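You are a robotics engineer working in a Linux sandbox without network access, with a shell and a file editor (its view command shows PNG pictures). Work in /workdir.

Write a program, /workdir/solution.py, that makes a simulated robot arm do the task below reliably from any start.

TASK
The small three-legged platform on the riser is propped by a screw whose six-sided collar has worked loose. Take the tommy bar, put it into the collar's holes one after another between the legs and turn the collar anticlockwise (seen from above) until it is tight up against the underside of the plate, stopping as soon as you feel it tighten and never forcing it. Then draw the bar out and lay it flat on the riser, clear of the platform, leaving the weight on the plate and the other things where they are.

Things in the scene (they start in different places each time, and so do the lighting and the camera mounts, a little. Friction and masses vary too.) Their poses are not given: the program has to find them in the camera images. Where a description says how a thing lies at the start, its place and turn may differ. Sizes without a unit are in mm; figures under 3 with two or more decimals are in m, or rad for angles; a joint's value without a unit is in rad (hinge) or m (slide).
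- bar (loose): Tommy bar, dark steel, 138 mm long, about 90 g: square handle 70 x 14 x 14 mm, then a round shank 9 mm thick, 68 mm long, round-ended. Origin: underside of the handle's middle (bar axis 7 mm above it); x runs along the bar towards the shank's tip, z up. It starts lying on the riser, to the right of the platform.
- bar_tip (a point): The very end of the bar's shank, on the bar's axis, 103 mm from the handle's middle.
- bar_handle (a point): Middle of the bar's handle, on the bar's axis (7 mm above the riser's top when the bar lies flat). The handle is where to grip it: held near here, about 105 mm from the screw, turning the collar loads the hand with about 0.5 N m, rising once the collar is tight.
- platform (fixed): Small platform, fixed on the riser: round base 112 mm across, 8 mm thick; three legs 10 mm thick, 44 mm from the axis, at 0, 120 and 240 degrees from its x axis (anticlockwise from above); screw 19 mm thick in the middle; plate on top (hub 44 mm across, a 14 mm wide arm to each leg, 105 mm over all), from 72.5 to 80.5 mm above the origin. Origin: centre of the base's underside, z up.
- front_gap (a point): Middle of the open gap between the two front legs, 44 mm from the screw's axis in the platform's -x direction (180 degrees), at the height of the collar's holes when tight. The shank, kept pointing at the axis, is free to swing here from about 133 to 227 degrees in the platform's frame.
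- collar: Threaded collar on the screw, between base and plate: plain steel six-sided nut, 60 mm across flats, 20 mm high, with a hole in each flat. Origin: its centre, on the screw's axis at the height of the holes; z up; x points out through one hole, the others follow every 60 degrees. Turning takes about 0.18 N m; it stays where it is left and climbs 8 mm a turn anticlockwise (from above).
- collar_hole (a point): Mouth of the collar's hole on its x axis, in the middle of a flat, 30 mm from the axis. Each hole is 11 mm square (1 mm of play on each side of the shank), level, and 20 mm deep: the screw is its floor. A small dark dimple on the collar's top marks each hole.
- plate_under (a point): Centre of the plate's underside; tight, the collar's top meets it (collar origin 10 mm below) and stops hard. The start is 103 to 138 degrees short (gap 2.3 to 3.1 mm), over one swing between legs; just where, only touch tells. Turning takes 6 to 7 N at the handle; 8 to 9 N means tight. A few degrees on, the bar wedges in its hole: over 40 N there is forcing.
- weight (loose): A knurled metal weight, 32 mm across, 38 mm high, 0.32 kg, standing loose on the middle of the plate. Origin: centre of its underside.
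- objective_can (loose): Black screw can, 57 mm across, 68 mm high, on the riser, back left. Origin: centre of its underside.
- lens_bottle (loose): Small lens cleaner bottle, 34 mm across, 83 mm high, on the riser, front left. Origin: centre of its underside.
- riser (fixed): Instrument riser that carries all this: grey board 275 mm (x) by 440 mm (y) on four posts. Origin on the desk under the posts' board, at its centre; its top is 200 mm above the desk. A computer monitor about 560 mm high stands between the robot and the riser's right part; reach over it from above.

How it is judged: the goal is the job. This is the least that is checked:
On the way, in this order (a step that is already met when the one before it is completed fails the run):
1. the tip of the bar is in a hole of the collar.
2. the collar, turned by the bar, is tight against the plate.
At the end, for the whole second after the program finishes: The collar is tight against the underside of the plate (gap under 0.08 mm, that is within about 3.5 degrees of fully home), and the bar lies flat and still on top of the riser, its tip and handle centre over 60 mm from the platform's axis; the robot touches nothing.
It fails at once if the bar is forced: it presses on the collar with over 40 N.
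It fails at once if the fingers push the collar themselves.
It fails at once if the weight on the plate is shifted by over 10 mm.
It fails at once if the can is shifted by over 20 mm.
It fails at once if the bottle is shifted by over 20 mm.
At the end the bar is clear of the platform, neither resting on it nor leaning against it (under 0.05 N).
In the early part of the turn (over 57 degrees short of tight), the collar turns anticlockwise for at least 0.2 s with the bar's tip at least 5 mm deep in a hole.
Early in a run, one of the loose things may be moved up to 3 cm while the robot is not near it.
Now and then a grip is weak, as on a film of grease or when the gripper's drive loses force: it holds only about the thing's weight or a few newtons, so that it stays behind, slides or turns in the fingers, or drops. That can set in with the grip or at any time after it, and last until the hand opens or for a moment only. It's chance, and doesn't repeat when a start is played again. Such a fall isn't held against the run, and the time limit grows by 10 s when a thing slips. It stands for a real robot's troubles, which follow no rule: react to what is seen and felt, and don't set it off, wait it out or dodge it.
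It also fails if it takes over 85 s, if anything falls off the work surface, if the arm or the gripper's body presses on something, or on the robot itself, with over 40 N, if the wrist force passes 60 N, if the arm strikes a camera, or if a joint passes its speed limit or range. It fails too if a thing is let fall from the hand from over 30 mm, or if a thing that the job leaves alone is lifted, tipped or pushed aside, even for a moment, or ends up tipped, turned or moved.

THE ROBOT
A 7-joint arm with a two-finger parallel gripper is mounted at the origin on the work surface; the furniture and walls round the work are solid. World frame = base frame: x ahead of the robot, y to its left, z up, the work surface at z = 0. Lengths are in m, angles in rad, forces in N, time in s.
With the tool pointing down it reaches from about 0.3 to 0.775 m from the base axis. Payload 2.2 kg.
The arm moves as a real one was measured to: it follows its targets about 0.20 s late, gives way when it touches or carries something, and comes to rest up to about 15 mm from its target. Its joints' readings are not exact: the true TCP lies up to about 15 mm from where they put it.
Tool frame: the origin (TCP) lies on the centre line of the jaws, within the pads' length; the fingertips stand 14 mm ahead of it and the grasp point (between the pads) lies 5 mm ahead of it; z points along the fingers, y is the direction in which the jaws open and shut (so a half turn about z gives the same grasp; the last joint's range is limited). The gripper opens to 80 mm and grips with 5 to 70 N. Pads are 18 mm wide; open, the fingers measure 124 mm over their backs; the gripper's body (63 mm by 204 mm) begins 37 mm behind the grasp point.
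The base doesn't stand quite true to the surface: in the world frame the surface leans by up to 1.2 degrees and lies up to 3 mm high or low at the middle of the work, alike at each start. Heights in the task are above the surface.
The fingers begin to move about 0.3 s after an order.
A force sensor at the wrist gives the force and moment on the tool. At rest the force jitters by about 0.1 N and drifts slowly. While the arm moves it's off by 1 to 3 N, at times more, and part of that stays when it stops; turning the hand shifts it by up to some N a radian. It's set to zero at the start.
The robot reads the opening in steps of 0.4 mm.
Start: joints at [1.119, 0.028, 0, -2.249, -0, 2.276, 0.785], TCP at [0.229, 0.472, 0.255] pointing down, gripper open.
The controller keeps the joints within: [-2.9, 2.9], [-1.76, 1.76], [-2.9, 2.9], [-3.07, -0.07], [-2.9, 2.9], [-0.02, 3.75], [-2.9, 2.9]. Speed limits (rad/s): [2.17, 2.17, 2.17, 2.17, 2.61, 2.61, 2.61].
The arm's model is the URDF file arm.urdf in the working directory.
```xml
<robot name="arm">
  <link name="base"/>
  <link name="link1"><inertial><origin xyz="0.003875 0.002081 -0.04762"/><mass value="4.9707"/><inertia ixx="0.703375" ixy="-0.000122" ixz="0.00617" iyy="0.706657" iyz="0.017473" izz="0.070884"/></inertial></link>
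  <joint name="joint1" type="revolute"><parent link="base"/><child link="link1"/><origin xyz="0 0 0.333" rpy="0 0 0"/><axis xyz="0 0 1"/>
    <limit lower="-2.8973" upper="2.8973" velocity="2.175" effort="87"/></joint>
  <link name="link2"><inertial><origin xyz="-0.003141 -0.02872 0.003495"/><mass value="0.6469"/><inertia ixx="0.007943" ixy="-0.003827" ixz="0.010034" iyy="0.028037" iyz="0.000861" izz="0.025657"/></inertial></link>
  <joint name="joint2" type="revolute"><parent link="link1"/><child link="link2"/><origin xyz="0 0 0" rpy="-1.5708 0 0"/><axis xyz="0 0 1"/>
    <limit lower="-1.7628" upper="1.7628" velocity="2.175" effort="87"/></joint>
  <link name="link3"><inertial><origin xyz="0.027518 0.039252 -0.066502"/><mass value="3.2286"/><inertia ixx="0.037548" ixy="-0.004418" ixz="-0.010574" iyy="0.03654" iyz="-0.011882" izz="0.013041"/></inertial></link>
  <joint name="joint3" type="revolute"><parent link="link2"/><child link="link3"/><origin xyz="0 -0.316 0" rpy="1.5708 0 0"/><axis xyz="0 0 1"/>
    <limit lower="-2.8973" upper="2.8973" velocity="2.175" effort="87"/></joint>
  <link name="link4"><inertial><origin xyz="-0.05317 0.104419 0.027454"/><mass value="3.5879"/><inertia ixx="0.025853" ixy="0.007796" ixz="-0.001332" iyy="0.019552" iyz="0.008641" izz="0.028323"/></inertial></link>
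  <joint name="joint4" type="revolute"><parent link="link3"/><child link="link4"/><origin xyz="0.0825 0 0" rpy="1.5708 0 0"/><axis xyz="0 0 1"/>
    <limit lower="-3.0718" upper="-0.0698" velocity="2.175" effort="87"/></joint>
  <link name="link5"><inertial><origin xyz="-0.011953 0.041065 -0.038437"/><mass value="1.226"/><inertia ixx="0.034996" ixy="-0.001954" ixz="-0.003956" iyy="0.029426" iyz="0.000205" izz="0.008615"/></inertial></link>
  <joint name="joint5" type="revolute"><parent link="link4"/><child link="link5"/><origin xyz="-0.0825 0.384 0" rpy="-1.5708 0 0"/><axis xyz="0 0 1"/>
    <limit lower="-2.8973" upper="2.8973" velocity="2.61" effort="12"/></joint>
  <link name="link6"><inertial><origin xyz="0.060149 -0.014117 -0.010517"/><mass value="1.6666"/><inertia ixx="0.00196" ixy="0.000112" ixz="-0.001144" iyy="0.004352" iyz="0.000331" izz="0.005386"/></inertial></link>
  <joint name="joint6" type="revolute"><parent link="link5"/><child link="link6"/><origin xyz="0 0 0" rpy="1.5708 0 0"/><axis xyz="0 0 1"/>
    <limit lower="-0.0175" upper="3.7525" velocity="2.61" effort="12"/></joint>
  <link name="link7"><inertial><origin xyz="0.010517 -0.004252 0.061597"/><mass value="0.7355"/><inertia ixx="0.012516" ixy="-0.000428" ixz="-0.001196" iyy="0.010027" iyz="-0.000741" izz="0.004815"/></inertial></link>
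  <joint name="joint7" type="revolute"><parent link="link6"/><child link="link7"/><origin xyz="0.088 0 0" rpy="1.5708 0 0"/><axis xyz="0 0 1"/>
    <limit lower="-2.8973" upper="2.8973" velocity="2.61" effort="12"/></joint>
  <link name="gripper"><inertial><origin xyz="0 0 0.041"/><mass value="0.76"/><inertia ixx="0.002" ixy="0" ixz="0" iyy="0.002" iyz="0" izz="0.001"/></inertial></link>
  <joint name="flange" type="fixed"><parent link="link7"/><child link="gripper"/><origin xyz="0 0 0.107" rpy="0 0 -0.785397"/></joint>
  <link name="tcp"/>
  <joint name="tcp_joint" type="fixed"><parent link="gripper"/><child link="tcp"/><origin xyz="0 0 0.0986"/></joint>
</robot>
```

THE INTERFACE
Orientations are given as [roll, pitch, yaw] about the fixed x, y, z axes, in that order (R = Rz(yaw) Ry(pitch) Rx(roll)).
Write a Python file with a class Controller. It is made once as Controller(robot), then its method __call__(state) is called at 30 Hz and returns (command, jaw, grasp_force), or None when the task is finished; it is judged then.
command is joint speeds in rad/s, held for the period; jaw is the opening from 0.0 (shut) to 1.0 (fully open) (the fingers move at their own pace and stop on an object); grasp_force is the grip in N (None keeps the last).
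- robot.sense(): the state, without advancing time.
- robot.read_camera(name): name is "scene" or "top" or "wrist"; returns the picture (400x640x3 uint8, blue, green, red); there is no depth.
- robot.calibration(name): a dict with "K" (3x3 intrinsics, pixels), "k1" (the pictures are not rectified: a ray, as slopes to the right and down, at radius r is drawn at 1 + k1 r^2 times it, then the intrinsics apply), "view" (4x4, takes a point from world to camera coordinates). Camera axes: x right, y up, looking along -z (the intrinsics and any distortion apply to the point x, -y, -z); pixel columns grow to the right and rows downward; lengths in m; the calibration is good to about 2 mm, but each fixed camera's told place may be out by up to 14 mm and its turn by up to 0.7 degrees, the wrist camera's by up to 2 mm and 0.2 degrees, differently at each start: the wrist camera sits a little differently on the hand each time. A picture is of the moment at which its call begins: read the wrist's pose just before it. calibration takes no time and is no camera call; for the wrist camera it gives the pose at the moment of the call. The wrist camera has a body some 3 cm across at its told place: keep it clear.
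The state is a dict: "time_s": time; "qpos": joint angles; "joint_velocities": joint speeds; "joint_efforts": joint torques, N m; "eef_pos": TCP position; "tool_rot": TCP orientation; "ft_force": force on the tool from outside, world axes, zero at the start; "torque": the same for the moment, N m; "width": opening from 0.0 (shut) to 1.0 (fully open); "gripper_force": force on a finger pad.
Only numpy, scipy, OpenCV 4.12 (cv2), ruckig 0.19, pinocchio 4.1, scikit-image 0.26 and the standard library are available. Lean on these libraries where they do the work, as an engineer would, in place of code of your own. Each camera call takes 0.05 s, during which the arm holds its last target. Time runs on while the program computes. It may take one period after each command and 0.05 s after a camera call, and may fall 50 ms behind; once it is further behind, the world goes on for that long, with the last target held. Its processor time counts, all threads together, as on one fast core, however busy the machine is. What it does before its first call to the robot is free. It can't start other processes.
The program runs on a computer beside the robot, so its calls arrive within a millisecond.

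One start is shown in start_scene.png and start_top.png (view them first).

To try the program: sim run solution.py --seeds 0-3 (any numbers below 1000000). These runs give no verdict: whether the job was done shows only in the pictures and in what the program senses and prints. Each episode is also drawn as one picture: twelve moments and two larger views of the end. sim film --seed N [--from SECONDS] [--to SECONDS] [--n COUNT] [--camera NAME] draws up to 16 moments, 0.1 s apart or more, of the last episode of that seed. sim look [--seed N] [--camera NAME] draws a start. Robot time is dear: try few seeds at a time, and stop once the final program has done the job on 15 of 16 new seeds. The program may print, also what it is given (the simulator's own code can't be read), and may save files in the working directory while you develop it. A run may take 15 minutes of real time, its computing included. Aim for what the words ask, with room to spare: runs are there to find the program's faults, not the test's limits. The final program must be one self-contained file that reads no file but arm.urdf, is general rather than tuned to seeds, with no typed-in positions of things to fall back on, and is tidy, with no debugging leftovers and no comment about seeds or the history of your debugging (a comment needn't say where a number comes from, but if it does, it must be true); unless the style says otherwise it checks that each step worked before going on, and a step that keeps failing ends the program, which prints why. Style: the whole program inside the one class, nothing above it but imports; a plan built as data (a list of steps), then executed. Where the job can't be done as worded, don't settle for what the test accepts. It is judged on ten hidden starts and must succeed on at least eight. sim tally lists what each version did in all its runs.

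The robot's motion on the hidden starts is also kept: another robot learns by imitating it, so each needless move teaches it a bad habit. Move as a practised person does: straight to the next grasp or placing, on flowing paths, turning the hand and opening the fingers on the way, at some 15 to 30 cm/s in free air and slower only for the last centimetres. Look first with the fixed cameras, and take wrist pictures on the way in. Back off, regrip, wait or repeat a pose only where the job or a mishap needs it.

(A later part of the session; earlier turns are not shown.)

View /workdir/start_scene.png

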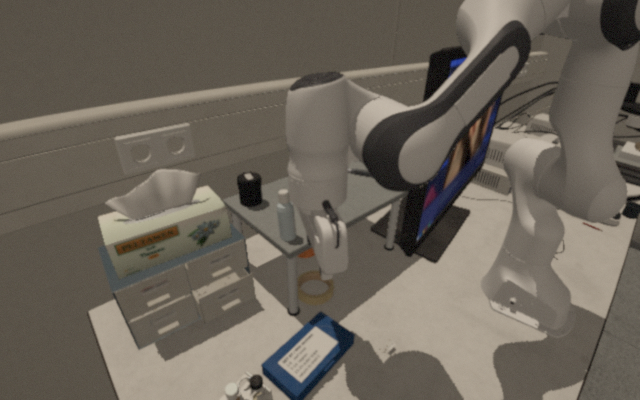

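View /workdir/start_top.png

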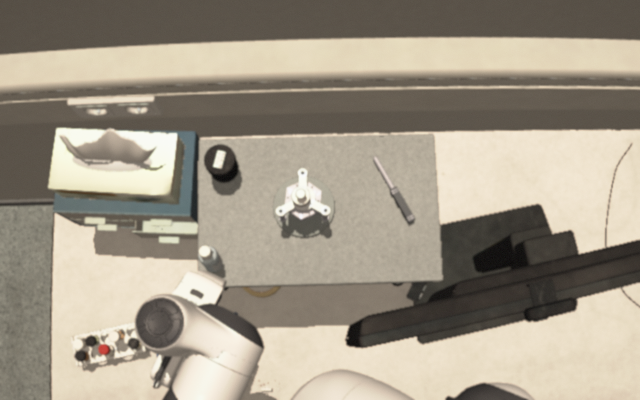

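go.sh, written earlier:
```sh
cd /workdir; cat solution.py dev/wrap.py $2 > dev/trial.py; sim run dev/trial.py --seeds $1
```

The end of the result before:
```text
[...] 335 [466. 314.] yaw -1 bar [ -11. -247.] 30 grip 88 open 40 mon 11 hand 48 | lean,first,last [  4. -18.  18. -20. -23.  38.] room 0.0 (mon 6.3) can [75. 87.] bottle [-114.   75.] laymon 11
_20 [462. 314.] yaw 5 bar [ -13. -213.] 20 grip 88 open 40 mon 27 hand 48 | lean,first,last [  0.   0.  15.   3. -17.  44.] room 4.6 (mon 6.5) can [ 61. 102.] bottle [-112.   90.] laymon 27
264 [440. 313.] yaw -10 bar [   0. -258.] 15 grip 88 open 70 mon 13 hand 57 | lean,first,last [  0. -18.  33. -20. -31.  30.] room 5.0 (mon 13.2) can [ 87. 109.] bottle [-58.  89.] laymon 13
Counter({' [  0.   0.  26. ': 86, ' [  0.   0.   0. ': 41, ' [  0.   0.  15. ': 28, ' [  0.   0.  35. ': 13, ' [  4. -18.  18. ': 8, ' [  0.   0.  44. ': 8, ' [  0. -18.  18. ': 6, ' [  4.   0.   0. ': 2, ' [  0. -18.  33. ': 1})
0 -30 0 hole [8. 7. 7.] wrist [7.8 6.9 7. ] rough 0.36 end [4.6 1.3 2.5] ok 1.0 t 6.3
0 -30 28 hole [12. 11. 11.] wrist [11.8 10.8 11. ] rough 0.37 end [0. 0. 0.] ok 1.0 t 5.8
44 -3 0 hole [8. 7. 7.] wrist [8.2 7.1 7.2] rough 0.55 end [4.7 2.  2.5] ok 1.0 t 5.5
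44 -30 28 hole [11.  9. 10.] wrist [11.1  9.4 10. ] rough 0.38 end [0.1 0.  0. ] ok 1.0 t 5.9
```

```bash
cd /workdir && python - <<'EOF'
from dev.ed import Ed
e=Ed()
e.rep('''        return min(gaps.min(initial=1.0), self._monitor_room(poses[0]), self._monitor_room(poses[-1]),
                   *(self._hand_room(pose, 2 * self.BAR_HALF, balls) for pose in poses))
''','''        monitor = min(self._monitor_room(poses[0]), self._monitor_room(poses[-1]))
        monitor = max(monitor, monitor / 2)  # it cannot be shifted, so brushing it is the lesser evil
        return min(gaps.min(initial=1.0), monitor, *(self._hand_room(pose, 2 * self.BAR_HALF, balls) for pose in poses))
''')
e.save()
EOF
awk 'length>120' solution.py; sh dev/go.sh 2001,2006 | cut -c1-600; sim tally | tail -2; python -m dev.a70 35 36
```

```text
seed 2001: ran (35.18 s, 0.22 s of it while the program computed)
  peaks (forces smoothed over 0.04 s; joint_speed as a share of its limit): {'wrist_N': 15.28, 'joint_speed': 0.75}
  printed:
       see_bar 3.5 True [ 35.9 -91.6   7.1] 38.1 room 31
       see_bar 4.3 True [ 36.4 -92.1   6.9] 37.9 room 32
       see_bar 33.8 True [  14.4 -106.     7.1] 46.0 room 21
    Done: the collar is tight after 130 degrees and the bar is laid down.
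    0.0_survey(0) 0.2_set_out(0) 3.4_reach(0) 5.3_grip(0) 5.9_carry(0) 8.3_insert(0) 9.5_turn(0) 10.3_withdraw(9) 11.0_change_hole(9) 12.4_insert(9) 13.6_turn(9) 16.8_withdraw(68) 17.5_change_hole(68) 18.9_insert(68) 20.1_turn(68) 23.8_withdraw(128) 24.5_change_hole(128) 26.0_insert(128) 27.1_turn(128) 28.9_withdraw(130) 29.6_lay_down(130) 33.8_check_end(130) 33.8_check_end(130)
    shifts 6.4:0.07,0.00 7.2:0.08,0.06 7.8:0.05,-0.39 9.5:0.05,0.18 10.3:0.01,0.21 11.0:0.03,0.11 12.2:0.08,0.06 13.6:0.07,0.04 16.8:-0.13,0.15 17.5:0.03,-0.05 18.6:0.08,-0.05 20.1:0.07,-0.01 23.8:-0.10,0.12 24.4:0.04,-0.06 25.7:0.08,-0.07 27.1:0.07,0.00 28.9:0.09,0.58 29.6:0.06,-0.40
    collar 2.6:0[25.0,25.6] 2.8:25[] 3.0:25[] 3.2:25[-0.0,-0.6] 6.4:25[-0.2] 7.2:25[0.1,-0.0] 7.8:25[] 9.5:*25[] 10.3:*-26[] 11.0:*-26[] 12.2:-26[] 13.6:*-26[] 16.8:*-27[] 17.5:*-27[] 18.6:-27[] 20.1:*-27[] 23.8:*-27[] 24.4:*-27[] 25.7:-27[] 27.1:*-27[] 28.9:*-25[] 29.6:*-25[]
    hold [124.   -0.5  10.6  -0.3   0. ] cal [  0.4  -0.3  -0.    0.5   0.8   0.4  -0.7  -0.6   0.1   0.2   0.1   0.1  -0.    0.1  -0.3  -2.6 -14.3   1.3  -4.6   3.9] [444.6 242.9 201.3]
    innov 2.6:3/88.1 2.8:2/6.6 3.0:3/0.4 3.2:3/1.1 7.2:1/1.2
    swing [  0.    0.   44.  -25.  -28.4  32.7] loose {'can': array([ 77.3, 180.2]), 'bottle': array([-82.8, 206.9])} monitor [206.6 213.7] [ 17.9 -98.4]
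    saved 36
seed 2006: ran (29.65 s, 0.22 s of it while the program computed)
  peaks (forces smoothed over 0.04 s; joint_speed as a share of its limit): {'wrist_N': 10.32, 'joint_speed': 0.76}
  printed:
       see_bar 3.5 False [  -4.8 -228.4    7. ] 30.0 room 133
       see_bar 4.2 True [ -18.5 -246.     7.6] 32.1 room 140
       see_bar 28.2 True [ -18.3 -246.2    7.3] 32.0 room 141
    Done: the collar is tight after 104 degrees and the bar is laid down.
    0.0_survey(0) 0.2_set_out(0) 3.4_reach(0) 5.8_grip(0) 6.1_carry(0) 8.6_insert(0) 9.7_turn(-0) 11.4_withdraw(16) 12.1_change_hole(16) 13.4_insert(16) 14.5_turn(16) 17.5_withdraw(76) 18.3_change_hole(76) 19.5_insert(76) 20.7_turn(76) 23.4_withdraw(104) 24.1_lay_down(104) 28.2_check_end(104) 28.2_check_end(104)
    shifts 6.5:0.05,0.02 7.5:0.04,0.22 8.0:0.03,0.05 9.7:0.05,-0.12 11.4:0.04,0.07 12.0:0.04,-0.01 13.1:0.04,-0.07 14.5:0.04,-0.22 17.5:0.04,0.10 18.2:0.04,0.06 19.3:0.04,-0.04 20.7:0.10,-0.28 23.4:0.07,-0.01 24.0:0.03,0.02
    collar 2.6:0[24.5,24.3,24.4,24.6,24.2] 2.8:24[0.0,0.1,0.1,1.5] 3.0:25[0.0,0.0,-0.1,-0.0,-0.3,23.1] 3.2:25[-0.1,-0.1,-0.4,-0.1,0.2] 6.5:24[] 7.5:24[0.0,-0.2] 8.0:24[-0.4] 9.7:*24[-0.3,1.5,-0.8] 11.4:*-20[1.4,1.9,4.8] 12.0:*-19[] 13.1:-19[] 14.5:*-19[-0.1] 17.5:*-21[1.1,1.5,5.2] 18.2:*-20[] 19.3:-20[] 20.7:*-20[-0.1] 23.4:*11[-2.0] 24.0:*9[]
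    hold [87.9 -0.2  9.8  1.1  0. ] cal [ -0.3   0.7   1.    0.5  -0.5   2.    1.   -0.5   0.4  -0.2  -0.1  -0.5  -0.7   0.3   0.4 -17.9  -1.4   0.1   0.1  -4. ] [472.5 320.7 200.1]
    innov 2.6:3/98.5 2.8:3/1.7 3.0:3/2.3 3.2:3/1.7 7.5:1/2.0 8.0:1/1.1 9.7:1/5.2 11.4:1/0.3 12.0:1/1.1 14.5:1/1.0 17.5:1/0.1 18.2:1/0.7 20.7:1/0.4 23.4:1/1.8 24.0:1/2.2
    swing [  4.  -18.   18.  -20.  -21.9  39.2] loose {'can': array([ 14.4, 110. ]), 'bottle': array([-100.3,   88.3])} monitor [209.6 212.3] [ 16.7 -98.6]
    saved 35
seed 2001 drawn, picture: /workdir/pics/film_53_2001.png
seed 2006 drawn, picture: /workdir/pics/film_53_2006.png
2 run
version 25, dev/trial.py: 2 runs, on seeds 2001,2006; peak wrist force 15 N, highest fall 0 mm, largest shift of a thing to be left alone 0 mm
The program as it stands hasn't run.
35 24N@10.8_turn 22N@14.2_insert 20N@23.2_turn
36 23N@9.9_turn 32N@17.3_withdraw 28N@22.8_turn 14N@28.2_turn
```

```bash
cd /workdir && python - <<'EOF'
import pickle,cv2,numpy as np
np.set_printoptions(precision=1,suppress=True,linewidth=200)
log,pics,_=pickle.load(open('dev/runs/036.pkl','rb'))
F=np.array([np.linalg.norm(l['st']['ft_force']) for l in log]);k=F.argmax()
for l in log[k-10:k+10]: print('%.2f %s w %.1f f %.1f'%(l['st']['time_s'],l['step'],80*l['st']['width'],l['st']['gripper_force']),l['st']['ft_force'].round(1),l['load'][3:].round(2).tolist(),(1e3*l['tip'][:3,3]).round(1))
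EOF
sim film --seed 2001 --from 4.9 --to 6.4 --n 12 --camera wrist
```

```text
24.13 _withdraw w 13.4 f 70.0 [ 0.7 -0.  -1.5] [0.08, -0.01, 0.1] [432.3 235.  263.7]
24.17 _withdraw w 13.4 f 70.0 [ 0.7  0.2 -1.3] [0.09, -0.02, 0.12] [431.  234.2 263.5]
24.20 _withdraw w 13.4 f 70.0 [ 0.4  0.9 -1.6] [0.08, -0.03, 0.12] [429.4 233.6 263.3]
24.23 _withdraw w 13.4 f 70.0 [ 0.4  0.4 -1.9] [0.06, -0.04, 0.07] [427.6 233.2 263.2]
24.27 _withdraw w 13.4 f 70.0 [ 0.5  0.8 -1.7] [0.05, -0.05, 0.05] [425.7 232.7 263.2]
24.30 _withdraw w 13.4 f 70.0 [ 0.3  0.6 -1.3] [0.03, -0.05, 0.03] [423.8 231.8 263.2]
24.33 _withdraw w 13.4 f 70.0 [ 0.6  0.3 -1.5] [0.02, -0.06, 0.01] [421.9 230.8 263.4]
24.37 _withdraw w 13.4 f 70.0 [ 0.3 -0.  -1.6] [0.01, -0.05, 0.0] [420.1 229.6 263.6]
24.40 _withdraw w 13.4 f 70.0 [ 0.2 -0.7 -1.2] [-0.01, -0.05, -0.01] [418.4 228.3 263.8]
24.43 _withdraw w 13.4 f 70.0 [ 0.6 -0.1 -1.3] [-0.02, -0.04, -0.02] [416.8 227.1 264. ]
24.52 _change_hole w 13.4 f 70.0 [25.3  6.  -3.5] [0.22, -0.62, 0.67] [414.1 224.9 264.6]
24.55 _change_hole w 13.4 f 70.0 [ 7.2  5.3 -1.5] [0.27, -0.57, 0.59] [414.  225.3 264.8]
24.58 _change_hole w 13.4 f 70.0 [ 6.7  5.1 -1.6] [0.3, -0.53, 0.53] [414.1 225.4 264.8]
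24.62 _change_hole w 13.4 f 70.0 [ 6.7  4.7 -1.5] [0.3, -0.5, 0.49] [414.1 225.5 264.8]
24.65 _change_hole w 13.4 f 70.0 [ 6.6  4.8 -1.3] [0.3, -0.48, 0.46] [414.1 225.5 264.8]
24.68 _change_hole w 13.4 f 70.0 [ 6.6  4.5 -1.8] [0.3, -0.48, 0.45] [414.1 225.5 264.8]
24.72 _change_hole w 13.4 f 70.0 [ 7.4  4.  -2.4] [0.31, -0.48, 0.47] [414.1 225.4 264.9]
24.75 _change_hole w 13.4 f 70.0 [ 9.7  2.  -2.6] [0.29, -0.54, 0.55] [414.1 225.2 265.1]
24.78 _change_hole w 13.4 f 70.0 [ 9.   1.5 -1.4] [0.21, -0.56, 0.57] [414.1 225.  265.2]
24.82 _change_hole w 13.4 f 70.0 [ 7.3  0.9 -1.3] [0.16, -0.54, 0.54] [413.8 224.7 265.2]
picture: /workdir/pics/part_6_2001.png
```

```bash
cd /workdir && python - <<'EOF'
from dev.ed import Ed
e=Ed()
e.rep('''(7, (0, 0, 0.07), 0.047),
                 (7, (0.053, 0.053, 0.14), 0.035), (7, (-0.053, -0.053, 0.14), 0.035))''','''(7, (0, 0, 0.07), 0.047),
                 (7, (0, 0, 0.1), 0.047), (7, (0, 0, 0.14), 0.035), (7, (0.053, 0.053, 0.14), 0.035),
                 (7, (-0.053, -0.053, 0.14), 0.035))''')
e.save()
EOF
cat > dev/a72.py <<'EOF'
import pickle,numpy as np,pinocchio as pin
src=open('solution.py').read().replace("            if room > enough","            print(room,np.degrees([*tilt,self.first_heading,self.last_heading]))\n            if room > enough").replace("        return (gaps - [radius for","        self.G=gaps-[r for _,_,r in self.ARM_BALLS]\n        return (gaps - [radius for");g={};exec(src,g);C=g['Controller']
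np.set_printoptions(precision=1,suppress=True,linewidth=220)
log,pics,(wm,ta)=pickle.load(open('dev/runs/036.pkl','rb'));c=C(None);c.top_axis=ta;c.cal=log[-1]['cal'];c.duct=.15;c.loose={'bottle':np.array([-.0828,.2069])};c.monitor=np.array([.2066,.2137])-c.axis[:2],np.array([.179,-.984])
for t in (10.9,11.2,17.4,17.7,24.4,24.6):
    l=min(log,key=lambda l:abs(l['st']['time_s']-t));c._monitor_room(c._hand(l['st']['qpos'],c.cal));print(t,c.G*1e3,l['st']['ft_force'])
for a in (-.021,-.011,-.001,.015):
    c.goal=dict(log[170]['course'],hold=c._hold_at(a));print(a)
    try:c._choose_swing()
    except Exception as e: print(e)
EOF
python -m dev.a72; python -m dev.a63
```

```text
10.9 [243.3 209.5 182.4  10.2  32.6   4.6   7.2  28.5  53.6  10. ] [ 0.2  0.2 -1.2]
11.2 [247.2 213.3 185.4   9.9  31.2  -0.7   2.   23.4  48.4   5.1] [10.9  5.5 -1.3]
17.4 [244.  210.4 184.   14.3  37.    7.    7.6  28.   51.9  13.4] [ 0.1  0.4 -1.3]
17.7 [248.2 214.5 187.   13.2  34.6  -0.1   0.9  21.7  45.6   6.6] [ 8.3  3.5 -2.1]
24.4 [245.1 211.5 184.9  14.9  37.3   5.7   6.   26.2  49.9  12.2] [ 0.2 -0.7 -1.2]
24.6 [248.3 214.5 187.1  13.8  35.3   0.1   0.8  21.3  45.    6.8] [ 6.7  5.1 -1.6]
-0.021
-0.002569043327233942 [  0.    0.   44.  -10.  -28.4  32.7]
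-0.002569043327233942 [  0.    0.   44.  -10.  -28.4  32.7]
-0.002569043327233942 [  0.    0.   44.  -10.  -28.4  32.7]
-0.011
0.003691781594437788 [  0.    0.   44.  -25.  -28.4  32.7]
0.003691781594437788 [  0.    0.   44.  -25.  -28.4  32.7]
0.003691781594437788 [  0.    0.   44.  -25.  -28.4  32.7]
-0.001
0.009938623591403498 [  0.    0.   44.  -25.  -28.4  32.7]
0.015
0.013046879630312556 [  0.    0.   44.  -25.  -28.4  34.8]
dev/looks/209.png the can, the bottle or the monitor leaves no room to swing the bar from hole to hole -0.0038011221568569464 {'can': array([108.,  81.]), 'bottle': array([-84.,  88.])}
dev/looks/229.png the can, the bottle or the monitor leaves no room to swing the bar from hole to hole -0.017466025412606306 {'can': array([ -32., -103.]), 'bottle': array([-147.,   29.])}
dev/looks/268.png the can, the bottle or the monitor leaves no room to swing the bar from hole to hole -0.015281835758245496 {'can': array([-102.,   58.]), 'bottle': array([-137.,  126.])}
dev/looks/275.png the can, the bottle or the monitor leaves no room to swing the bar from hole to hole -0.03201295822769897 {'can': array([-119.,  -31.]), 'bottle': array([-126.,   52.])}
dev/looks/319.png the can, the bottle or the monitor leaves no room to swing the bar from hole to hole -0.015318881777904806 {'can': array([-93., -76.]), 'bottle': array([-147.,   84.])}
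dev/looks/338.png the can, the bottle or the monitor leaves no room to swing the bar from hole to hole -0.022961642119000317 {'can': array([-122.,   46.]), 'bottle': array([-104.,  -55.])}
232 [486. 325.] yaw -3 bar [ -69. -248.] 30 grip 88 open 40 mon 22 hand 86 | lean,first,last [  4. -18.  18. -20. -25.  36.] room -1.5 (mon 27.2) can [48. 95.] bottle [-92.  78.] laymon 22
329 [488. 201.] yaw 11 bar [ -33. -123.] 20 grip 88 open 47 mon 15 hand 8 | lean,first,last [  0.   0.  44. -25. -31.  30.] room -0.8 (mon -2.8) can [ 18. 172.] bottle [-151.  209.] laymon 15
234 [449. 342.] yaw -1 bar [ -18. -221.] 35 grip 88 open 40 mon 41 hand 66 | lean,first,last [  4. -18.  18. -20. -22.  39.] room -0.8 (mon 10.9) can [79. 86.] bottle [-118.   72.] laymon 41
220 [499. 202.] yaw 14 bar [ -74. -136.] 25 grip 88 open 40 mon 14 hand 26 | lean,first,last [  4.   0.   0.   0. -28.  53.] room -0.1 (mon -0.2) can [ 30. 224.] bottle [-148.  221.] laymon 14
335 [466. 314.] yaw -1 bar [ -11. -247.] 30 grip 88 open 40 mon 11 hand 48 | lean,first,last [  4. -18.  18. -20. -23.  38.] room 0.0 (mon 6.3) can [75. 87.] bottle [-114.   75.] laymon 11
_20 [462. 314.] yaw 5 bar [ -13. -213.] 20 grip 88 open 40 mon 27 hand 48 | lean,first,last [  0.   0.  15.   3. -17.  44.] room 4.6 (mon 6.5) can [ 61. 102.] bottle [-112.   90.] laymon 27
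264 [440. 313.] yaw -10 bar [   0. -258.] 15 grip 88 open 70 mon 13 hand 57 | lean,first,last [  0. -18.  33. -20. -31.  30.] room 5.0 (mon 13.2) can [ 87. 109.] bottle [-58.  89.] laymon 13
Counter({' [  0.   0.  26. ': 86, ' [  0.   0.   0. ': 41, ' [  0.   0.  15. ': 28, ' [  0.   0.  35. ': 12, ' [  0.   0.  44. ': 10, ' [  4. -18.  18. ': 8, ' [  0. -18.  18. ': 6, ' [  4.   0.   0. ': 2, ' [  0. -18.  33. ': 1})
```

```bash
cd /workdir && python - <<'EOF'
from dev.ed import Ed
e=Ed()
e.rep('''(7, (0, 0, 0.1), 0.047), (7, (0, 0, 0.14), 0.035), (7, (0.053, 0.053, 0.14), 0.035),
                 (7, (-0.053, -0.053, 0.14), 0.035))''','''(7, (0, 0, 0.1), 0.047), (7, (0.053, 0.053, 0.14), 0.035), (7, (-0.053, -0.053, 0.14), 0.035))''')
e.rep('''        The room is reckoned with generous shapes, so there is no touching until it is some millimetres below zero.
''','''        The ranges and shapes are generous, so the last resort accepts a room that is a little below zero.
''')
e.save()
EOF
awk 'length>120' solution.py; sed -n 1,95p solution.py; sim run solution.py --seeds 3000-3007 | grep -v drawn; sim tally | tail -1
```

```text
import itertools
from collections import Counter, deque, namedtuple

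import cv2
import numpy as np
import pinocchio as pin
from scipy.linalg import block_diag
from scipy.optimize import approx_fprime, least_squares
from scipy.stats import siegelslopes


class Controller:
    """Tightens the platform's collar with the tommy bar and lays the bar down again.

    The plan is a list of steps; each is a generator that yields one command per period. A step moves the arm by
    adding smooth strokes, which may overlap, to these coordinates:
        aim, heading, back   the bar points along heading at the point aim, with its tip short of it by back
        roll, pitch          the hand's turn to the left about the bar, and the angle by which the tip is raised
        lean                 further roll that sets in as the heading brings the wrist towards the monitor
        skew                 the bar's turn to the left in the hole, about its mouth; it grows as the tip comes out
        hold                 the tip's place, pitch and yaw in the TCP's frame
        elbow                0 for the start posture, 1 for the elbow swung out round the monitor's left end
        arm                  the joint offsets and the riser's lean that are allowed for
    Places are in the work frame, which is the world frame turned to be level with the riser.
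    """

    class Mishap(Exception):
        """A step did not have the result it should."""

    class Slip(Mishap):
        """The grip has weakened, or the bar has moved in the fingers or left them."""

    class Impasse(Mishap):
        """Trying again cannot help."""

    View = namedtuple("View", "grey K k1 from_work")
    Sighting = namedtuple("Sighting", "jacobian wanted")

    # The things (m, rad); heights are above the riser's top.
    RISER_TOP = 0.200
    BASE_RADIUS, LEG_RADIUS, PLATE_TOP = 0.056, 0.044, 0.0805
    MOUTH_RADIUS, DIMPLE_RADIUS, HOLE_HEIGHT = 0.030, 0.0264, 0.0625
    HOLE_DEPTH, HOLE_PLAY = 0.020, 0.001
    RISE_PER_RAD = 0.008 / (2 * np.pi)
    HOLE_STEP = np.radians(60)
    LEAST_TURN, MOST_TURN = np.radians(103), np.radians(138)
    HANDLE_TO_TIP, HANDLE_TO_STRIPES, BAR_HALF = 0.103, 0.028, 0.007
    BAR_WEIGHT = 0.9
    BOTTLE_CAP = 0.103  # where the cameras see it; to the touch the bottle is 83 mm high
    MONITOR_HALF = 0.019
    DUCT_TOP, DUCT_DEPTH = 0.27, 0.057  # the cable duct that juts out from the wall behind the riser

    # How the job is done.
    GRIP_AHEAD = 0.015
    GRIP_DEPTH = 0.0108
    GRIP_FORCE, LIGHT_GRIP = 70.0, 5.0
    EMPTY = 0.011
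    CARRY_HEIGHT = 0.137
    TIP_OUT, TIP_IN = 0.040, 0.013
    SAG = np.radians(11.5)  # of the bar when it hangs in a hole
    SWING = np.radians([-42, 44.5])  # of the bar, about the middle of the gap between the legs
    HOLE_LAG = np.radians(5)  # by which the hole trails the bar that pushes it
    MOST_FAILURES = 5

    # The arm.
    DT, LAG = 1 / 30, 0.133
    JOINT_STIFFNESS = np.array([40.0, 30, 50, 25, 35, 25, 10])
    JOINT_DAMPING = np.array([4.9, 8.2, 5.8, 5.8, 3.5, 2.25, 1.2])
    JOINT_FRICTION = np.array([0.75, 0.85, 0.83, 0.78, 1.15, 0.62, 0.41])
    FLANGE_STIFFNESS, FLANGE_DAMPING = np.repeat([400.0, 15.0], 3), np.repeat([36.0, 2.0], 3)
    HAND_MOMENT = np.array([0.11, 0.03, 1.78])  # its weight times its centre's place from the sensor
    SHOULDER_OUT = np.array([-1.3, -1.55])
    ARM_BALLS = ((5, (0, 0, -0.26), 0.055), (5, (0, 0, -0.225), 0.055), (5, (0, 0.035, -0.18), 0.047),
                 (6, (0, 0, 0.012), 0.056), (6, (0, 0, -0.02), 0.056), (7, (0, 0, 0.07), 0.047),
                 (7, (0, 0, 0.1), 0.047), (7, (0.053, 0.053, 0.14), 0.035), (7, (-0.053, -0.053, 0.14), 0.035))

    # The calibration: joint offsets, the riser's lean, the wrist camera's misplacement, the platform's place and
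    # turn, and the time by which a blurred picture trails the joint readings.
    OFFSETS, LEAN, MOUNT, PLATFORM, YAW, AGE = slice(0, 7), slice(7, 9), slice(9, 15), slice(15, 18), 18, 19
    ARM_ERRORS = np.array([0, 0.002, 0.007, -0.007, 0.029, -0.0125, 0.0085, 0.0126, -0.0136])  # first guess
    SPREAD = np.repeat([0.003, 0.003, 0.0012, 0.002, 0.012, 0.004, 0.04, 0.006], [7, 2, 3, 3, 2, 1, 1, 1])

    def __init__(self, robot):
        cv2.setNumThreads(1)
        self.robot = robot
        self.model = pin.buildModelFromUrdf("arm.urdf")
        self.data = self.model.createData()
        self.tcp, self.flange = self.model.getFrameId("tcp"), self.model.getFrameId("gripper")
        self.posture = np.r_[self.SHOULDER_OUT, 1.2, -2.3, 1.4, 1.3, 0]
        self.strokes, self.touching = [], False
        self.speed, self.sliding, self.trim, self.load = np.zeros(7), np.zeros(7), np.zeros(7), np.zeros(6)
        self.opening, self.grip_force, self.holding, self.slipping = 0.08, self.GRIP_FORCE, False, False
        self.sightings, self.dimples, self.loose, self.home = [], [], {}, None
        self.skew = self.roll = self.lean = self.lean_from = 0.0
        self.hole, self.misses = None, 0
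seed 3000: ran (30.75 s, 0.08 s of it while the program computed)
  peaks (forces smoothed over 0.04 s; joint_speed as a share of its limit): {'wrist_N': 9.96, 'joint_speed': 0.71}
  printed:
    Done: the collar is tight after 131 degrees and the bar is laid down.
seed 3001: ran (28.54 s, 0.07 s of it while the program computed)
  peaks (forces smoothed over 0.04 s; joint_speed as a share of its limit): {'wrist_N': 10.49, 'joint_speed': 0.76}
  printed:
    Done: the collar is tight after 114 degrees and the bar is laid down.
seed 3002: ran (6.57 s, 0.15 s of it while the program computed)
  peaks (forces smoothed over 0.04 s; joint_speed as a share of its limit): {'wrist_N': 2.98, 'joint_speed': 0.8}
  printed:
    reach: the can, the bottle or the monitor leaves no room to swing the bar from hole to hole; giving up.
seed 3003: ran (30.25 s, 0.08 s of it while the program computed)
  peaks (forces smoothed over 0.04 s; joint_speed as a share of its limit): {'wrist_N': 10.18, 'joint_speed': 0.7}
  printed:
    Done: the collar is tight after 113 degrees and the bar is laid down.
seed 3004: ran (35.93 s, 0.08 s of it while the program computed)
  peaks (forces smoothed over 0.04 s; joint_speed as a share of its limit): {'wrist_N': 10.23, 'joint_speed': 0.73}
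  printed:
    carry: the fingers have lost their hold on the handle; recovering.
    lay_down: the bar has left the fingers; recovering.
    Done: the collar is tight after 132 degrees and the bar is laid down.
seed 3005: ran (33.88 s, 0.15 s of it while the program computed)
  peaks (forces smoothed over 0.04 s; joint_speed as a share of its limit): {'wrist_N': 9.32, 'joint_speed': 0.71}
  printed:
    carry: the grip has gone weak; recovering.
    Done: the collar is tight after 109 degrees and the bar is laid down.
seed 3006: ran (30.61 s, 0.09 s of it while the program computed)
  peaks (forces smoothed over 0.04 s; joint_speed as a share of its limit): {'wrist_N': 9.97, 'joint_speed': 0.67}
  printed:
    Done: the collar is tight after 123 degrees and the bar is laid down.
seed 3007: ran (28.47 s, 0.09 s of it while the program computed)
  peaks (forces smoothed over 0.04 s; joint_speed as a share of its limit): {'wrist_N': 10.99, 'joint_speed': 0.76}
  printed:
    Done: the collar is tight after 113 degrees and the bar is laid down.
8 run
version 26, solution.py as it stands: 8 runs, on seeds 3000-3007; peak wrist force 11 N, highest fall 0 mm, largest shift of a thing to be left alone 0 mm
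```

```bash
cd /workdir && a=$(sim look --seed 3002 --camera top | awk '{print $2}'); cp $a dev/l3002.png; cat > dev/a73.py <<'EOF'
import pickle,glob,sys,cv2,numpy as np,pinocchio as pin
s=int(sys.argv[1])
cv2.imwrite('dev/w.png',np.hstack([cv2.resize(cv2.imread('dev/l%d.png'%s)[:,53:587],(600,450)),cv2.imread(sorted(glob.glob('pics/film_*_%d.png'%s))[-1])[675:]]))
src=open('solution.py').read().replace("            if room > enough","            print(room,np.degrees([*tilt,self.first_heading,self.last_heading]))\n            if room > enough");g={};exec(src,g);C=g['Controller']
np.set_printoptions(precision=1,suppress=True,linewidth=220)
cal=pickle.load(open(glob.glob('dev/probe_*.pkl')[0],'rb'))['top'][1]
c=C(None);v=c.View(cv2.imread('dev/l%d.png'%s,0).astype(np.float32),cal['K'],cal['k1'],pin.SE3(np.diag([1.,-1,-1,1])@cal['view']))
fd=c._find_legs(v,c._under_camera(v,.2805),(.3,.45),.001);c.top_axis=np.r_[fd[0][:2],.2];c.cal=np.r_[np.zeros(15),c.top_axis,fd[1],0]
c.duct=c._find_duct(v,c.axis-[0,.18,0])-c.axis[0];b=c._find_bar(v,c.axis+[c.duct-.13,-.18,.007],.13);c.bar=b[0]-c.axis,b[1];e,w=c._find_monitor(v);c.monitor=e-c.axis[:2],w;c._see_loose_things(v)
c.cal[15:17]+=np.array([.213,.211])-e
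print(c.axis*1e3,np.degrees(fd[1]),c.bar[0]*1e3,np.degrees(b[1]),{k:v*1e3 for k,v in c.loose.items()})
c.goal,op=c._choose_place(c.bar);print(c.goal['hold']*1e3)
try:c._choose_swing()
except Exception as e: print(e)
EOF
python -m dev.a73 3002
```

View /workdir/dev/w.png

```text
[489.8 341.9 200. ] 2.2412873455954365 [ -28.6 -229.6    7. ] 35.000000000000014 {'can': array([-109. ,  -77.6]), 'bottle': array([-160.2,  103.2])}
[88.   0.  10.8  0.   0. ]
-0.013185233214073229 [  0.    0.   44.  -10.  -39.8  21.4]
-0.013185233214073229 [  0.    0.   44.  -10.  -39.8  21.4]
-0.013185233214073229 [  0.    0.   44.  -10.  -39.8  21.4]
the can, the bottle or the monitor leaves no room to swing the bar from hole to hole
```

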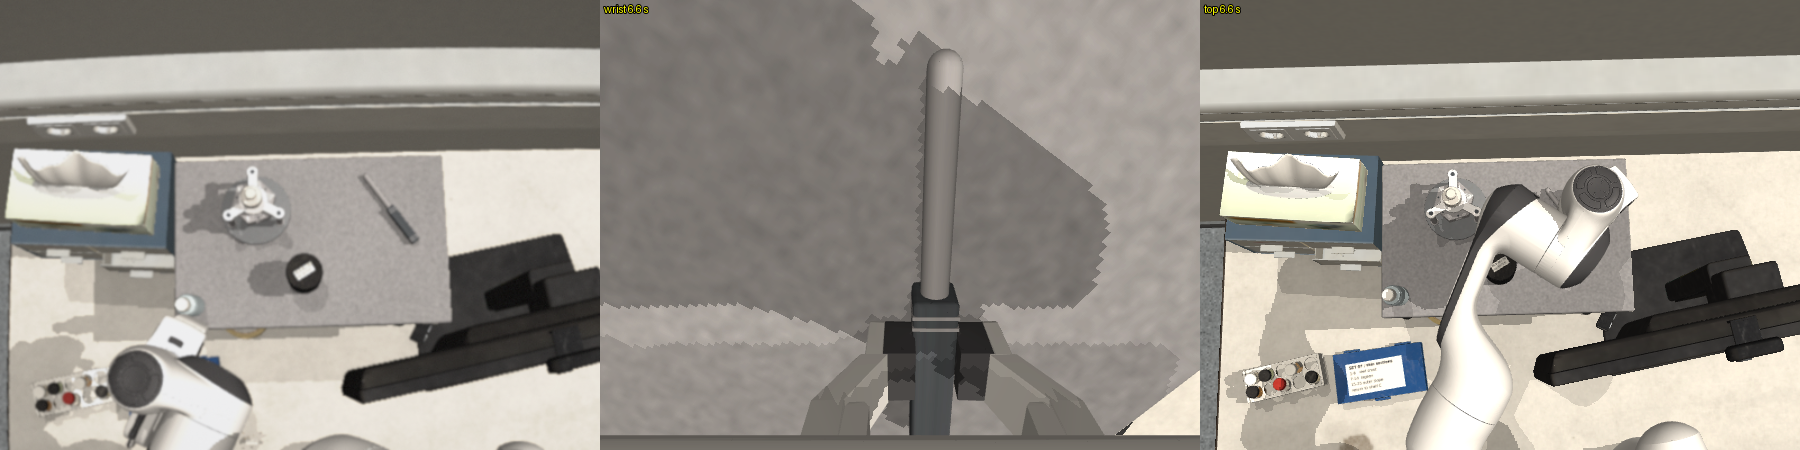

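```bash
cd /workdir && sim run solution.py --seeds 3008-3015 | grep -v drawn; sim tally | tail -1; python - <<'EOF'
import cv2,numpy as np,glob
T=[]
for s in range(3000,3016):
    im=cv2.imread(sorted(glob.glob('pics/film_*_%d.png'%s))[-1])[675:];im=cv2.resize(np.hstack([im[:,130:500],im[100:350,750:1080].repeat(1,0) if 0 else cv2.resize(im[100:350,750:1080],(594,im.shape[0]))]),None,fx=.5,fy=.5,interpolation=cv2.INTER_AREA)
    cv2.putText(im,str(s),(5,18),0,.6,(0,255,255),2);T.append(im)
cv2.imwrite('dev/w.png',np.vstack([np.hstack(T[4*i:4*i+4]) for i in range(4)]))
EOF
```

View /workdir/dev/w.png

```text
seed 3008: ran (46.49 s, 0.09 s of it while the program computed)
  peaks (forces smoothed over 0.04 s; joint_speed as a share of its limit): {'wrist_N': 9.99, 'joint_speed': 0.7}
  printed:
    carry: the grip has gone weak; recovering.
    withdraw: the bar has moved in the fingers; recovering.
    hang_up: the bar is loose in the fingers, outside the hole; recovering.
    carry: the grip has gone weak; recovering.
    lay_down: the bar has left the fingers; recovering.
    Done: the collar is tight after 111 degrees and the bar is laid down.
seed 3009: ran (34.01 s, 0.06 s of it while the program computed)
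  peaks (forces smoothed over 0.04 s; joint_speed as a share of its limit): {'wrist_N': 10.13, 'joint_speed': 0.68}
  printed:
    turn: the grip has gone weak; recovering.
    Done: the collar is tight after 108 degrees and the bar is laid down.
seed 3010: ran (29.7 s, 0.08 s of it while the program computed)
  peaks (forces smoothed over 0.04 s; joint_speed as a share of its limit): {'wrist_N': 10.13, 'joint_speed': 0.76}
  printed:
    Done: the collar is tight after 132 degrees and the bar is laid down.
seed 3011: ran (31.88 s, 0.08 s of it while the program computed)
  peaks (forces smoothed over 0.04 s; joint_speed as a share of its limit): {'wrist_N': 10.14, 'joint_speed': 0.68}
  printed:
    Done: the collar is tight after 136 degrees and the bar is laid down.
seed 3012: ran (30.42 s, 0.07 s of it while the program computed)
  peaks (forces smoothed over 0.04 s; joint_speed as a share of its limit): {'wrist_N': 9.95, 'joint_speed': 0.68}
  printed:
    Done: the collar is tight after 115 degrees and the bar is laid down.
seed 3013: ran (30.59 s, 0.06 s of it while the program computed)
  peaks (forces smoothed over 0.04 s; joint_speed as a share of its limit): {'wrist_N': 10.37, 'joint_speed': 0.73}
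  printed:
    Done: the collar is tight after 128 degrees and the bar is laid down.
seed 3014: ran (6.82 s, 0.18 s of it while the program computed)
  peaks (forces smoothed over 0.04 s; joint_speed as a share of its limit): {'wrist_N': 2.38, 'joint_speed': 0.66}
  printed:
    reach: the can, the bottle or the monitor leaves no room to swing the bar from hole to hole; giving up.
seed 3015: ran (25.17 s, 0.05 s of it while the program computed)
  peaks (forces smoothed over 0.04 s; joint_speed as a share of its limit): {'wrist_N': 10.6, 'joint_speed': 0.7}
  printed:
    Done: the collar is tight after 109 degrees and the bar is laid down.
8 run
version 26, solution.py as it stands: 16 runs, on seeds 3000-3015; peak wrist force 11 N, highest fall 0 mm, largest shift of a thing to be left alone 0 mm
```

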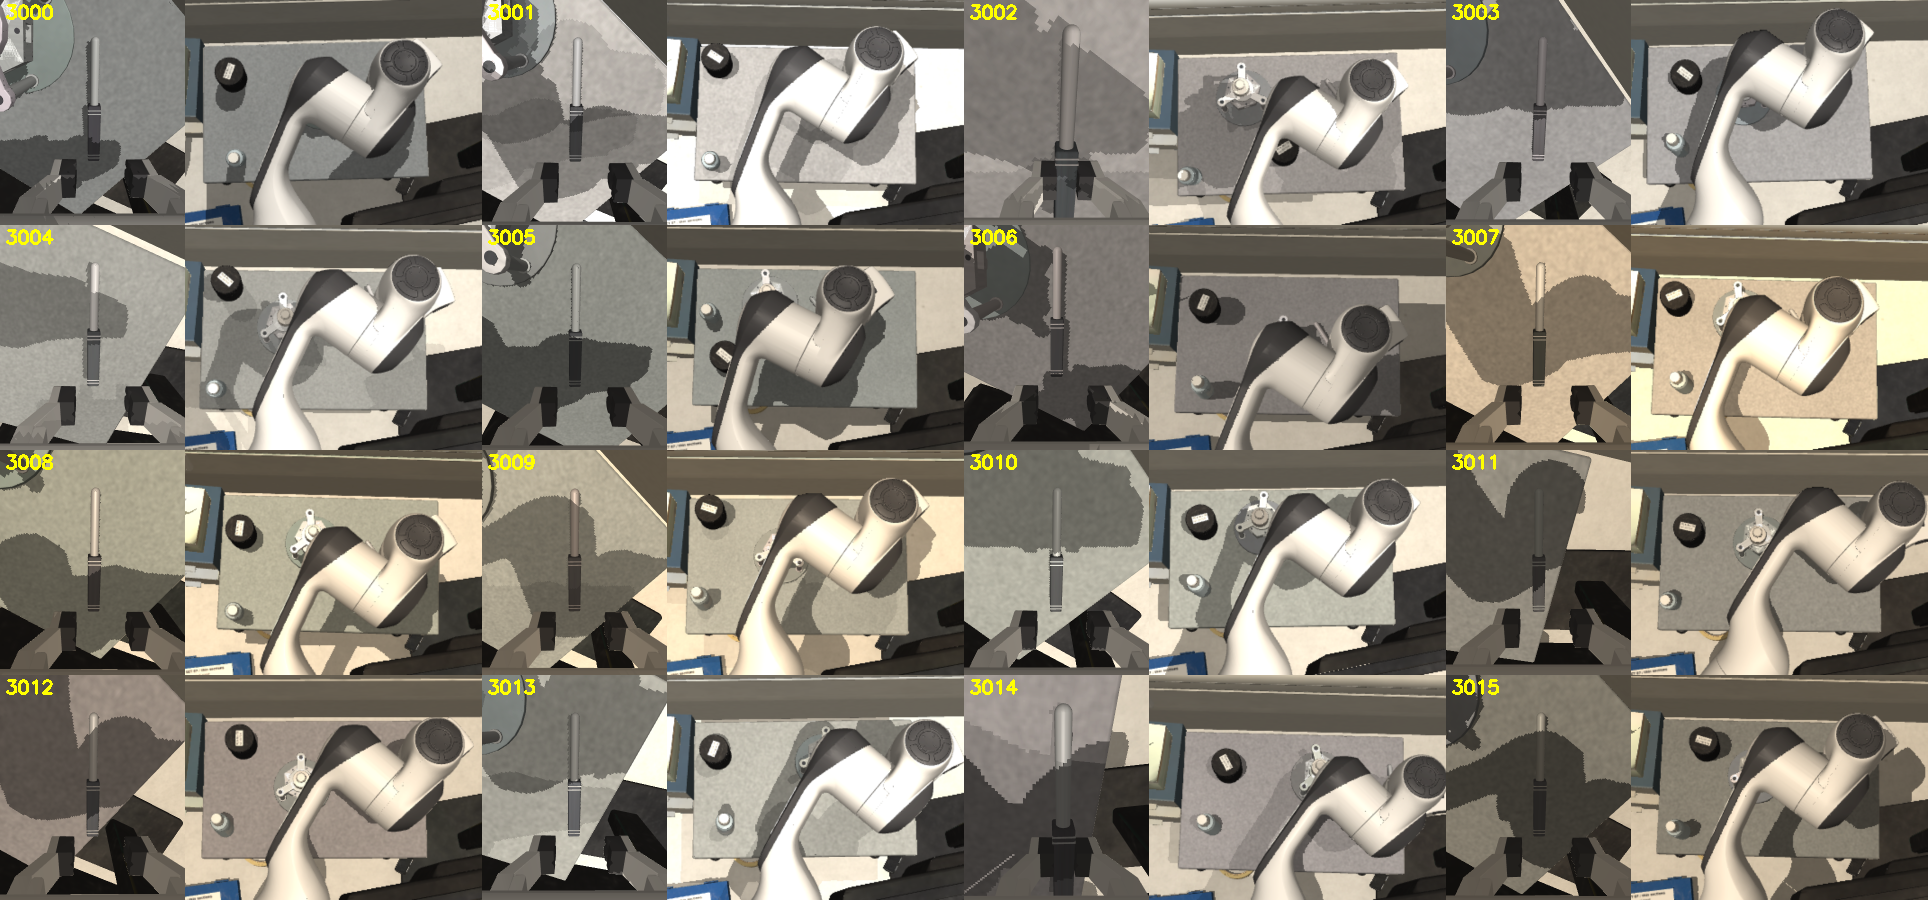

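```bash
cd /workdir && a=$(sim look --seed 3014 --camera top | awk '{print $2}'); cp $a dev/l3014.png; python -m dev.a73 3014; sh dev/go.sh 3014 | cut -c1-500
```

View /workdir/dev/w.png

```text
[483.3 190.9 200. ] 12.79241838477028 [ -58.1 -144.8    7. ] -4.999999999999995 {'can': array([ 16. , 176.6]), 'bottle': array([-93.8, 217.8])}
[88.   0.  10.8  0.   0. ]
-0.008512744635511344 [  0.    0.    0.    0.  -29.2  52.3]
-0.008512744635511344 [  0.    0.    0.    0.  -29.2  52.3]
-0.008200808121655991 [  4.    0.    0.    0.  -29.2  52.3]
the can, the bottle or the monitor leaves no room to swing the bar from hole to hole
seed 3014: ran (6.78 s, 0.15 s of it while the program computed)
  peaks (forces smoothed over 0.04 s; joint_speed as a share of its limit): {'wrist_N': 2.39, 'joint_speed': 0.66}
  printed:
       see_bar 3.5 True [ -66.8 -162.1    7.1] -3.9 room 103
       see_bar 4.4 True [ -66.7 -162.1    7.3] -3.3 room 103
    reach: the can, the bottle or the monitor leaves no room to swing the bar from hole to hole; giving up.
    0.0_survey(0) 0.1_set_out(0) 3.4_reach(0) 5.4_reach(0)
    shifts
    collar 2.6:0[28.5,29.0,26.7] 2.8:29[-0.2,0.1] 3.0:29[-0.1,-0.7,-0.3] 3.2:28[-0.1,-0.1,0.1]
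    hold False cal [  0.7  -0.4   0.5  -0.6  -1.1  -1.1   0.8  -0.7   0.5  -0.4  -0.5  -0.   -0.1  -0.3   0.3  -1.4 -23.3   1.6  -2.   -3.4] [485.1 202.7 201.6]
    innov 2.6:3/134.0 2.8:3/2.7 3.0:3/1.3 3.2:3/3.7
    swing [  4.    0.    0.    0.  -27.6  53.9] loose {'can': array([ 11.1, 177.4]), 'bottle': array([-100.2,  214. ])} monitor [213.3 213.5] [ 14.1 -99. ]
    saved 37
seed 3014 drawn, picture: /workdir/pics/film_70_3014.png
1 run
```

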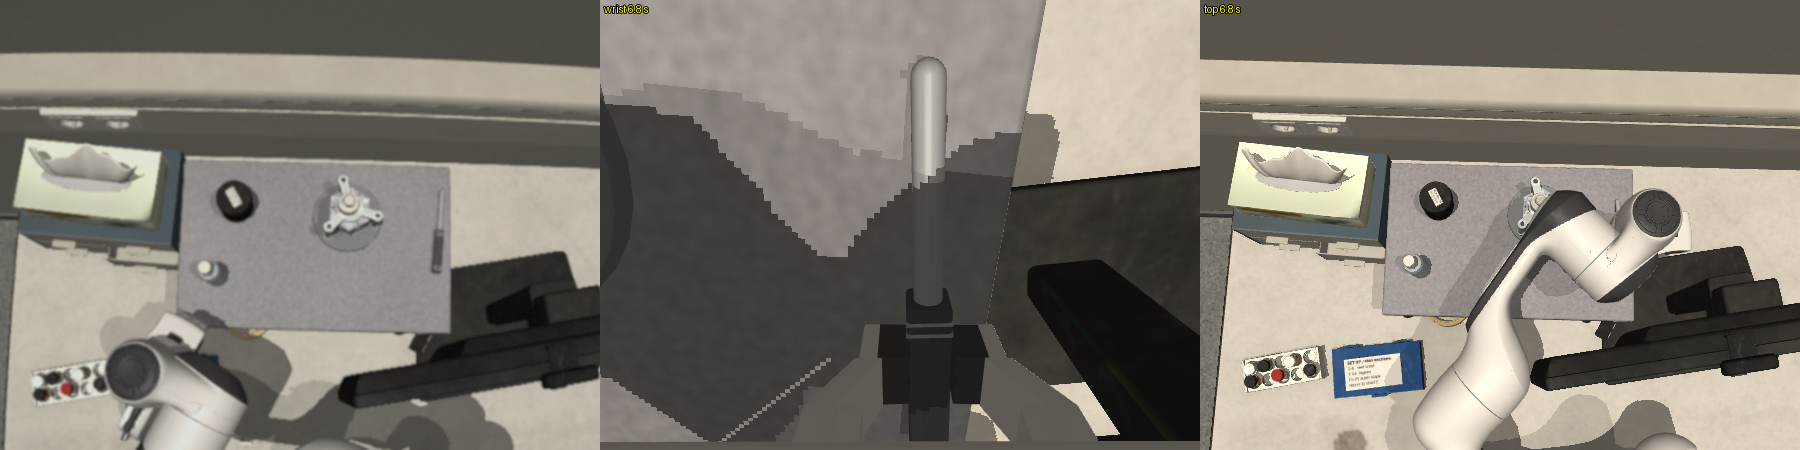

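```bash
cd /workdir && cat > dev/a74.py <<'EOF'
import pickle,numpy as np,pinocchio as pin
src=open('solution.py').read().replace("        return (gaps - [radius for","        self.G=gaps-[r for _,_,r in self.ARM_BALLS]\n        return (gaps - [radius for");g={};exec(src,g);C=g['Controller']
log,pics,(wm,ta)=pickle.load(open('dev/runs/037.pkl','rb'));c=C(None);c.top_axis=ta;c.cal=log[-1]['cal'];c.duct=.11;c.monitor=np.array([.2133,.2135])-c.axis[:2],np.array([.141,-.99])
H=range(-30,56,8);print('    ',*['%7d'%h for h in H])
for sh in ((-1.3,-1.55),(-1.0,-1.55),(-1.6,-1.55),(-1.3,-1.7)):
  c.SHOULDER_OUT=np.array(sh);print(sh)
  for roll in (-30,-15,0,15,26,35,44,52):
    o=[]
    for h in H:
        c.roll=np.radians(roll);P=c._pose(dict(c._at_hole(np.radians(h),.04),hold=c._hold_at(.015)));c._monitor_room(P);r=c._monitor_room(P);o.append('%4.0f(%d)'%(r*1e3,c.G.argmin()))
    print('%4d'%roll,*o,c.posture[:2].round(2))
EOF
python -m dev.a74
```

```text
         -30     -22     -14      -6       2      10      18      26      34      42      50
(-1.3, -1.55)
 -30  -55(3)  -53(3)  -46(3)  -36(3)  -21(3)   -3(3)   -4(2)   -7(1)  -15(1)  -10(1)    4(1) [-1.71 -1.5 ]
 -15  -23(3)  -29(3)  -29(3)  -25(3)  -18(3)   -9(3)    4(3)   19(3)   18(2)   11(1)    4(1) [-1.52 -1.52]
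   0   27(3)   12(3)   -1(3)  -11(3)  -15(3)  -14(3)  -11(3)   -5(3)    4(3)   15(3)   28(3) [-1.31 -1.55]
  15   80(7)   64(3)   45(3)   27(3)    9(3)   -7(3)  -20(3)  -26(3)  -25(3)  -20(3)  -13(3) [-1.11 -1.57]
  26   92(7)   86(7)   80(3)   59(3)   37(3)   15(3)   -6(3)  -26(3)  -42(3)  -43(3)  -39(3) [-0.97 -1.58]
  35  103(7)   94(7)   88(7)   84(3)   59(3)   34(3)   10(3)  -13(3)  -35(3)  -56(3)  -58(3) [-0.87 -1.58]
  44  115(7)  103(7)   95(7)   89(7)   79(3)   53(3)   27(3)    3(3)  -20(3)  -42(3)  -63(3) [-0.8  -1.57]
  52  127(7)  112(7)  101(7)   93(7)   88(7)   67(3)   41(3)   15(3)   -9(3)  -34(3)  -57(3) [-0.76 -1.57]
(-1.0, -1.55)
 -30  -55(3)  -53(3)  -46(3)  -36(3)  -21(3)   -3(3)   -5(2)   -8(1)  -16(1)  -12(1)    2(1) [-1.7  -1.47]
 -15  -23(3)  -29(3)  -29(3)  -25(3)  -18(3)   -9(3)    4(3)   18(3)   17(2)   11(1)    4(1) [-1.5  -1.48]
   0   27(3)   12(3)   -1(3)  -12(3)  -16(3)  -15(3)  -11(3)   -5(3)    4(3)   14(3)   27(3) [-1.3  -1.51]
  15   80(7)   63(3)   44(3)   26(3)    8(3)   -8(3)  -21(3)  -27(3)  -25(3)  -21(3)  -13(3) [-1.1  -1.54]
  26   92(7)   86(7)   79(3)   58(3)   36(3)   14(3)   -7(3)  -27(3)  -43(3)  -44(3)  -39(3) [-0.96 -1.55]
  35  103(7)   94(7)   88(7)   83(3)   58(3)   33(3)    9(3)  -14(3)  -36(3)  -56(3)  -58(3) [-0.86 -1.56]
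  44  115(7)  103(7)   95(7)   89(7)   78(3)   52(3)   26(3)    3(3)  -20(3)  -42(3)  -63(3) [-0.8  -1.56]
  52  127(7)  112(7)  101(7)   93(7)   88(7)   67(3)   40(3)   15(3)  -10(3)  -34(3)  -57(3) [-0.76 -1.56]
(-1.6, -1.55)
 -30  -56(3)  -53(3)  -47(3)  -36(3)  -21(3)   -3(3)   -3(2)   -7(1)  -14(1)   -8(1)    7(1) [-1.72 -1.53]
 -15  -23(3)  -29(3)  -29(3)  -25(3)  -18(3)   -8(3)    4(3)   19(3)   19(2)   12(1)    5(1) [-1.53 -1.56]
   0   28(3)   13(3)   -0(3)  -10(3)  -15(3)  -14(3)  -10(3)   -4(3)    5(3)   15(3)   28(3) [-1.33 -1.59]
  15   80(7)   65(3)   46(3)   28(3)   11(3)   -6(3)  -20(3)  -26(3)  -24(3)  -20(3)  -13(3) [-1.12 -1.61]
  26   92(7)   86(7)   82(3)   60(3)   38(3)   16(3)   -5(3)  -25(3)  -41(3)  -43(3)  -39(3) [-0.97 -1.61]
  35  103(7)   94(7)   88(7)   85(3)   60(3)   35(3)   11(3)  -13(3)  -35(3)  -55(3)  -58(3) [-0.87 -1.6 ]
  44  115(7)  103(7)   95(7)   89(7)   80(3)   53(3)   28(3)    4(3)  -19(3)  -41(3)  -62(3) [-0.81 -1.59]
  52  127(7)  112(7)  101(7)   93(7)   88(7)   68(3)   41(3)   16(3)   -9(3)  -33(3)  -57(3) [-0.76 -1.58]
(-1.3, -1.7)
 -30  -56(3)  -54(3)  -47(3)  -37(3)  -22(3)   -3(3)   -1(2)   -8(1)  -12(1)   -2(1)   13(0) [-1.76 -1.63]
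 -15  -23(3)  -29(3)  -29(3)  -25(3)  -18(3)   -8(3)    5(3)   20(3)   19(1)   11(1)    5(1) [-1.58 -1.66]
   0   29(3)   14(3)    1(3)   -9(3)  -14(3)  -13(3)   -9(3)   -3(3)    6(3)   17(3)   29(3) [-1.37 -1.69]
  15   80(7)   68(3)   50(3)   31(3)   14(3)   -3(3)  -17(3)  -24(3)  -23(3)  -19(3)  -11(3) [-1.16 -1.72]
  26   92(7)   86(7)   82(7)   64(3)   42(3)   20(3)   -1(3)  -22(3)  -39(3)  -42(3)  -38(3) [-1.01 -1.73]
  35  103(7)   94(7)   88(7)   85(7)   64(3)   39(3)   15(3)   -9(3)  -31(3)  -52(3)  -56(3) [-0.9  -1.73]
  44  115(7)  103(7)   95(7)   89(7)   85(3)   58(3)   33(3)    9(3)  -15(3)  -37(3)  -59(3) [-0.82 -1.72]
  52  127(7)  112(7)  101(7)   93(7)   88(7)   72(3)   46(3)   21(3)   -4(3)  -28(3)  -52(3) [-0.77 -1.71]
```

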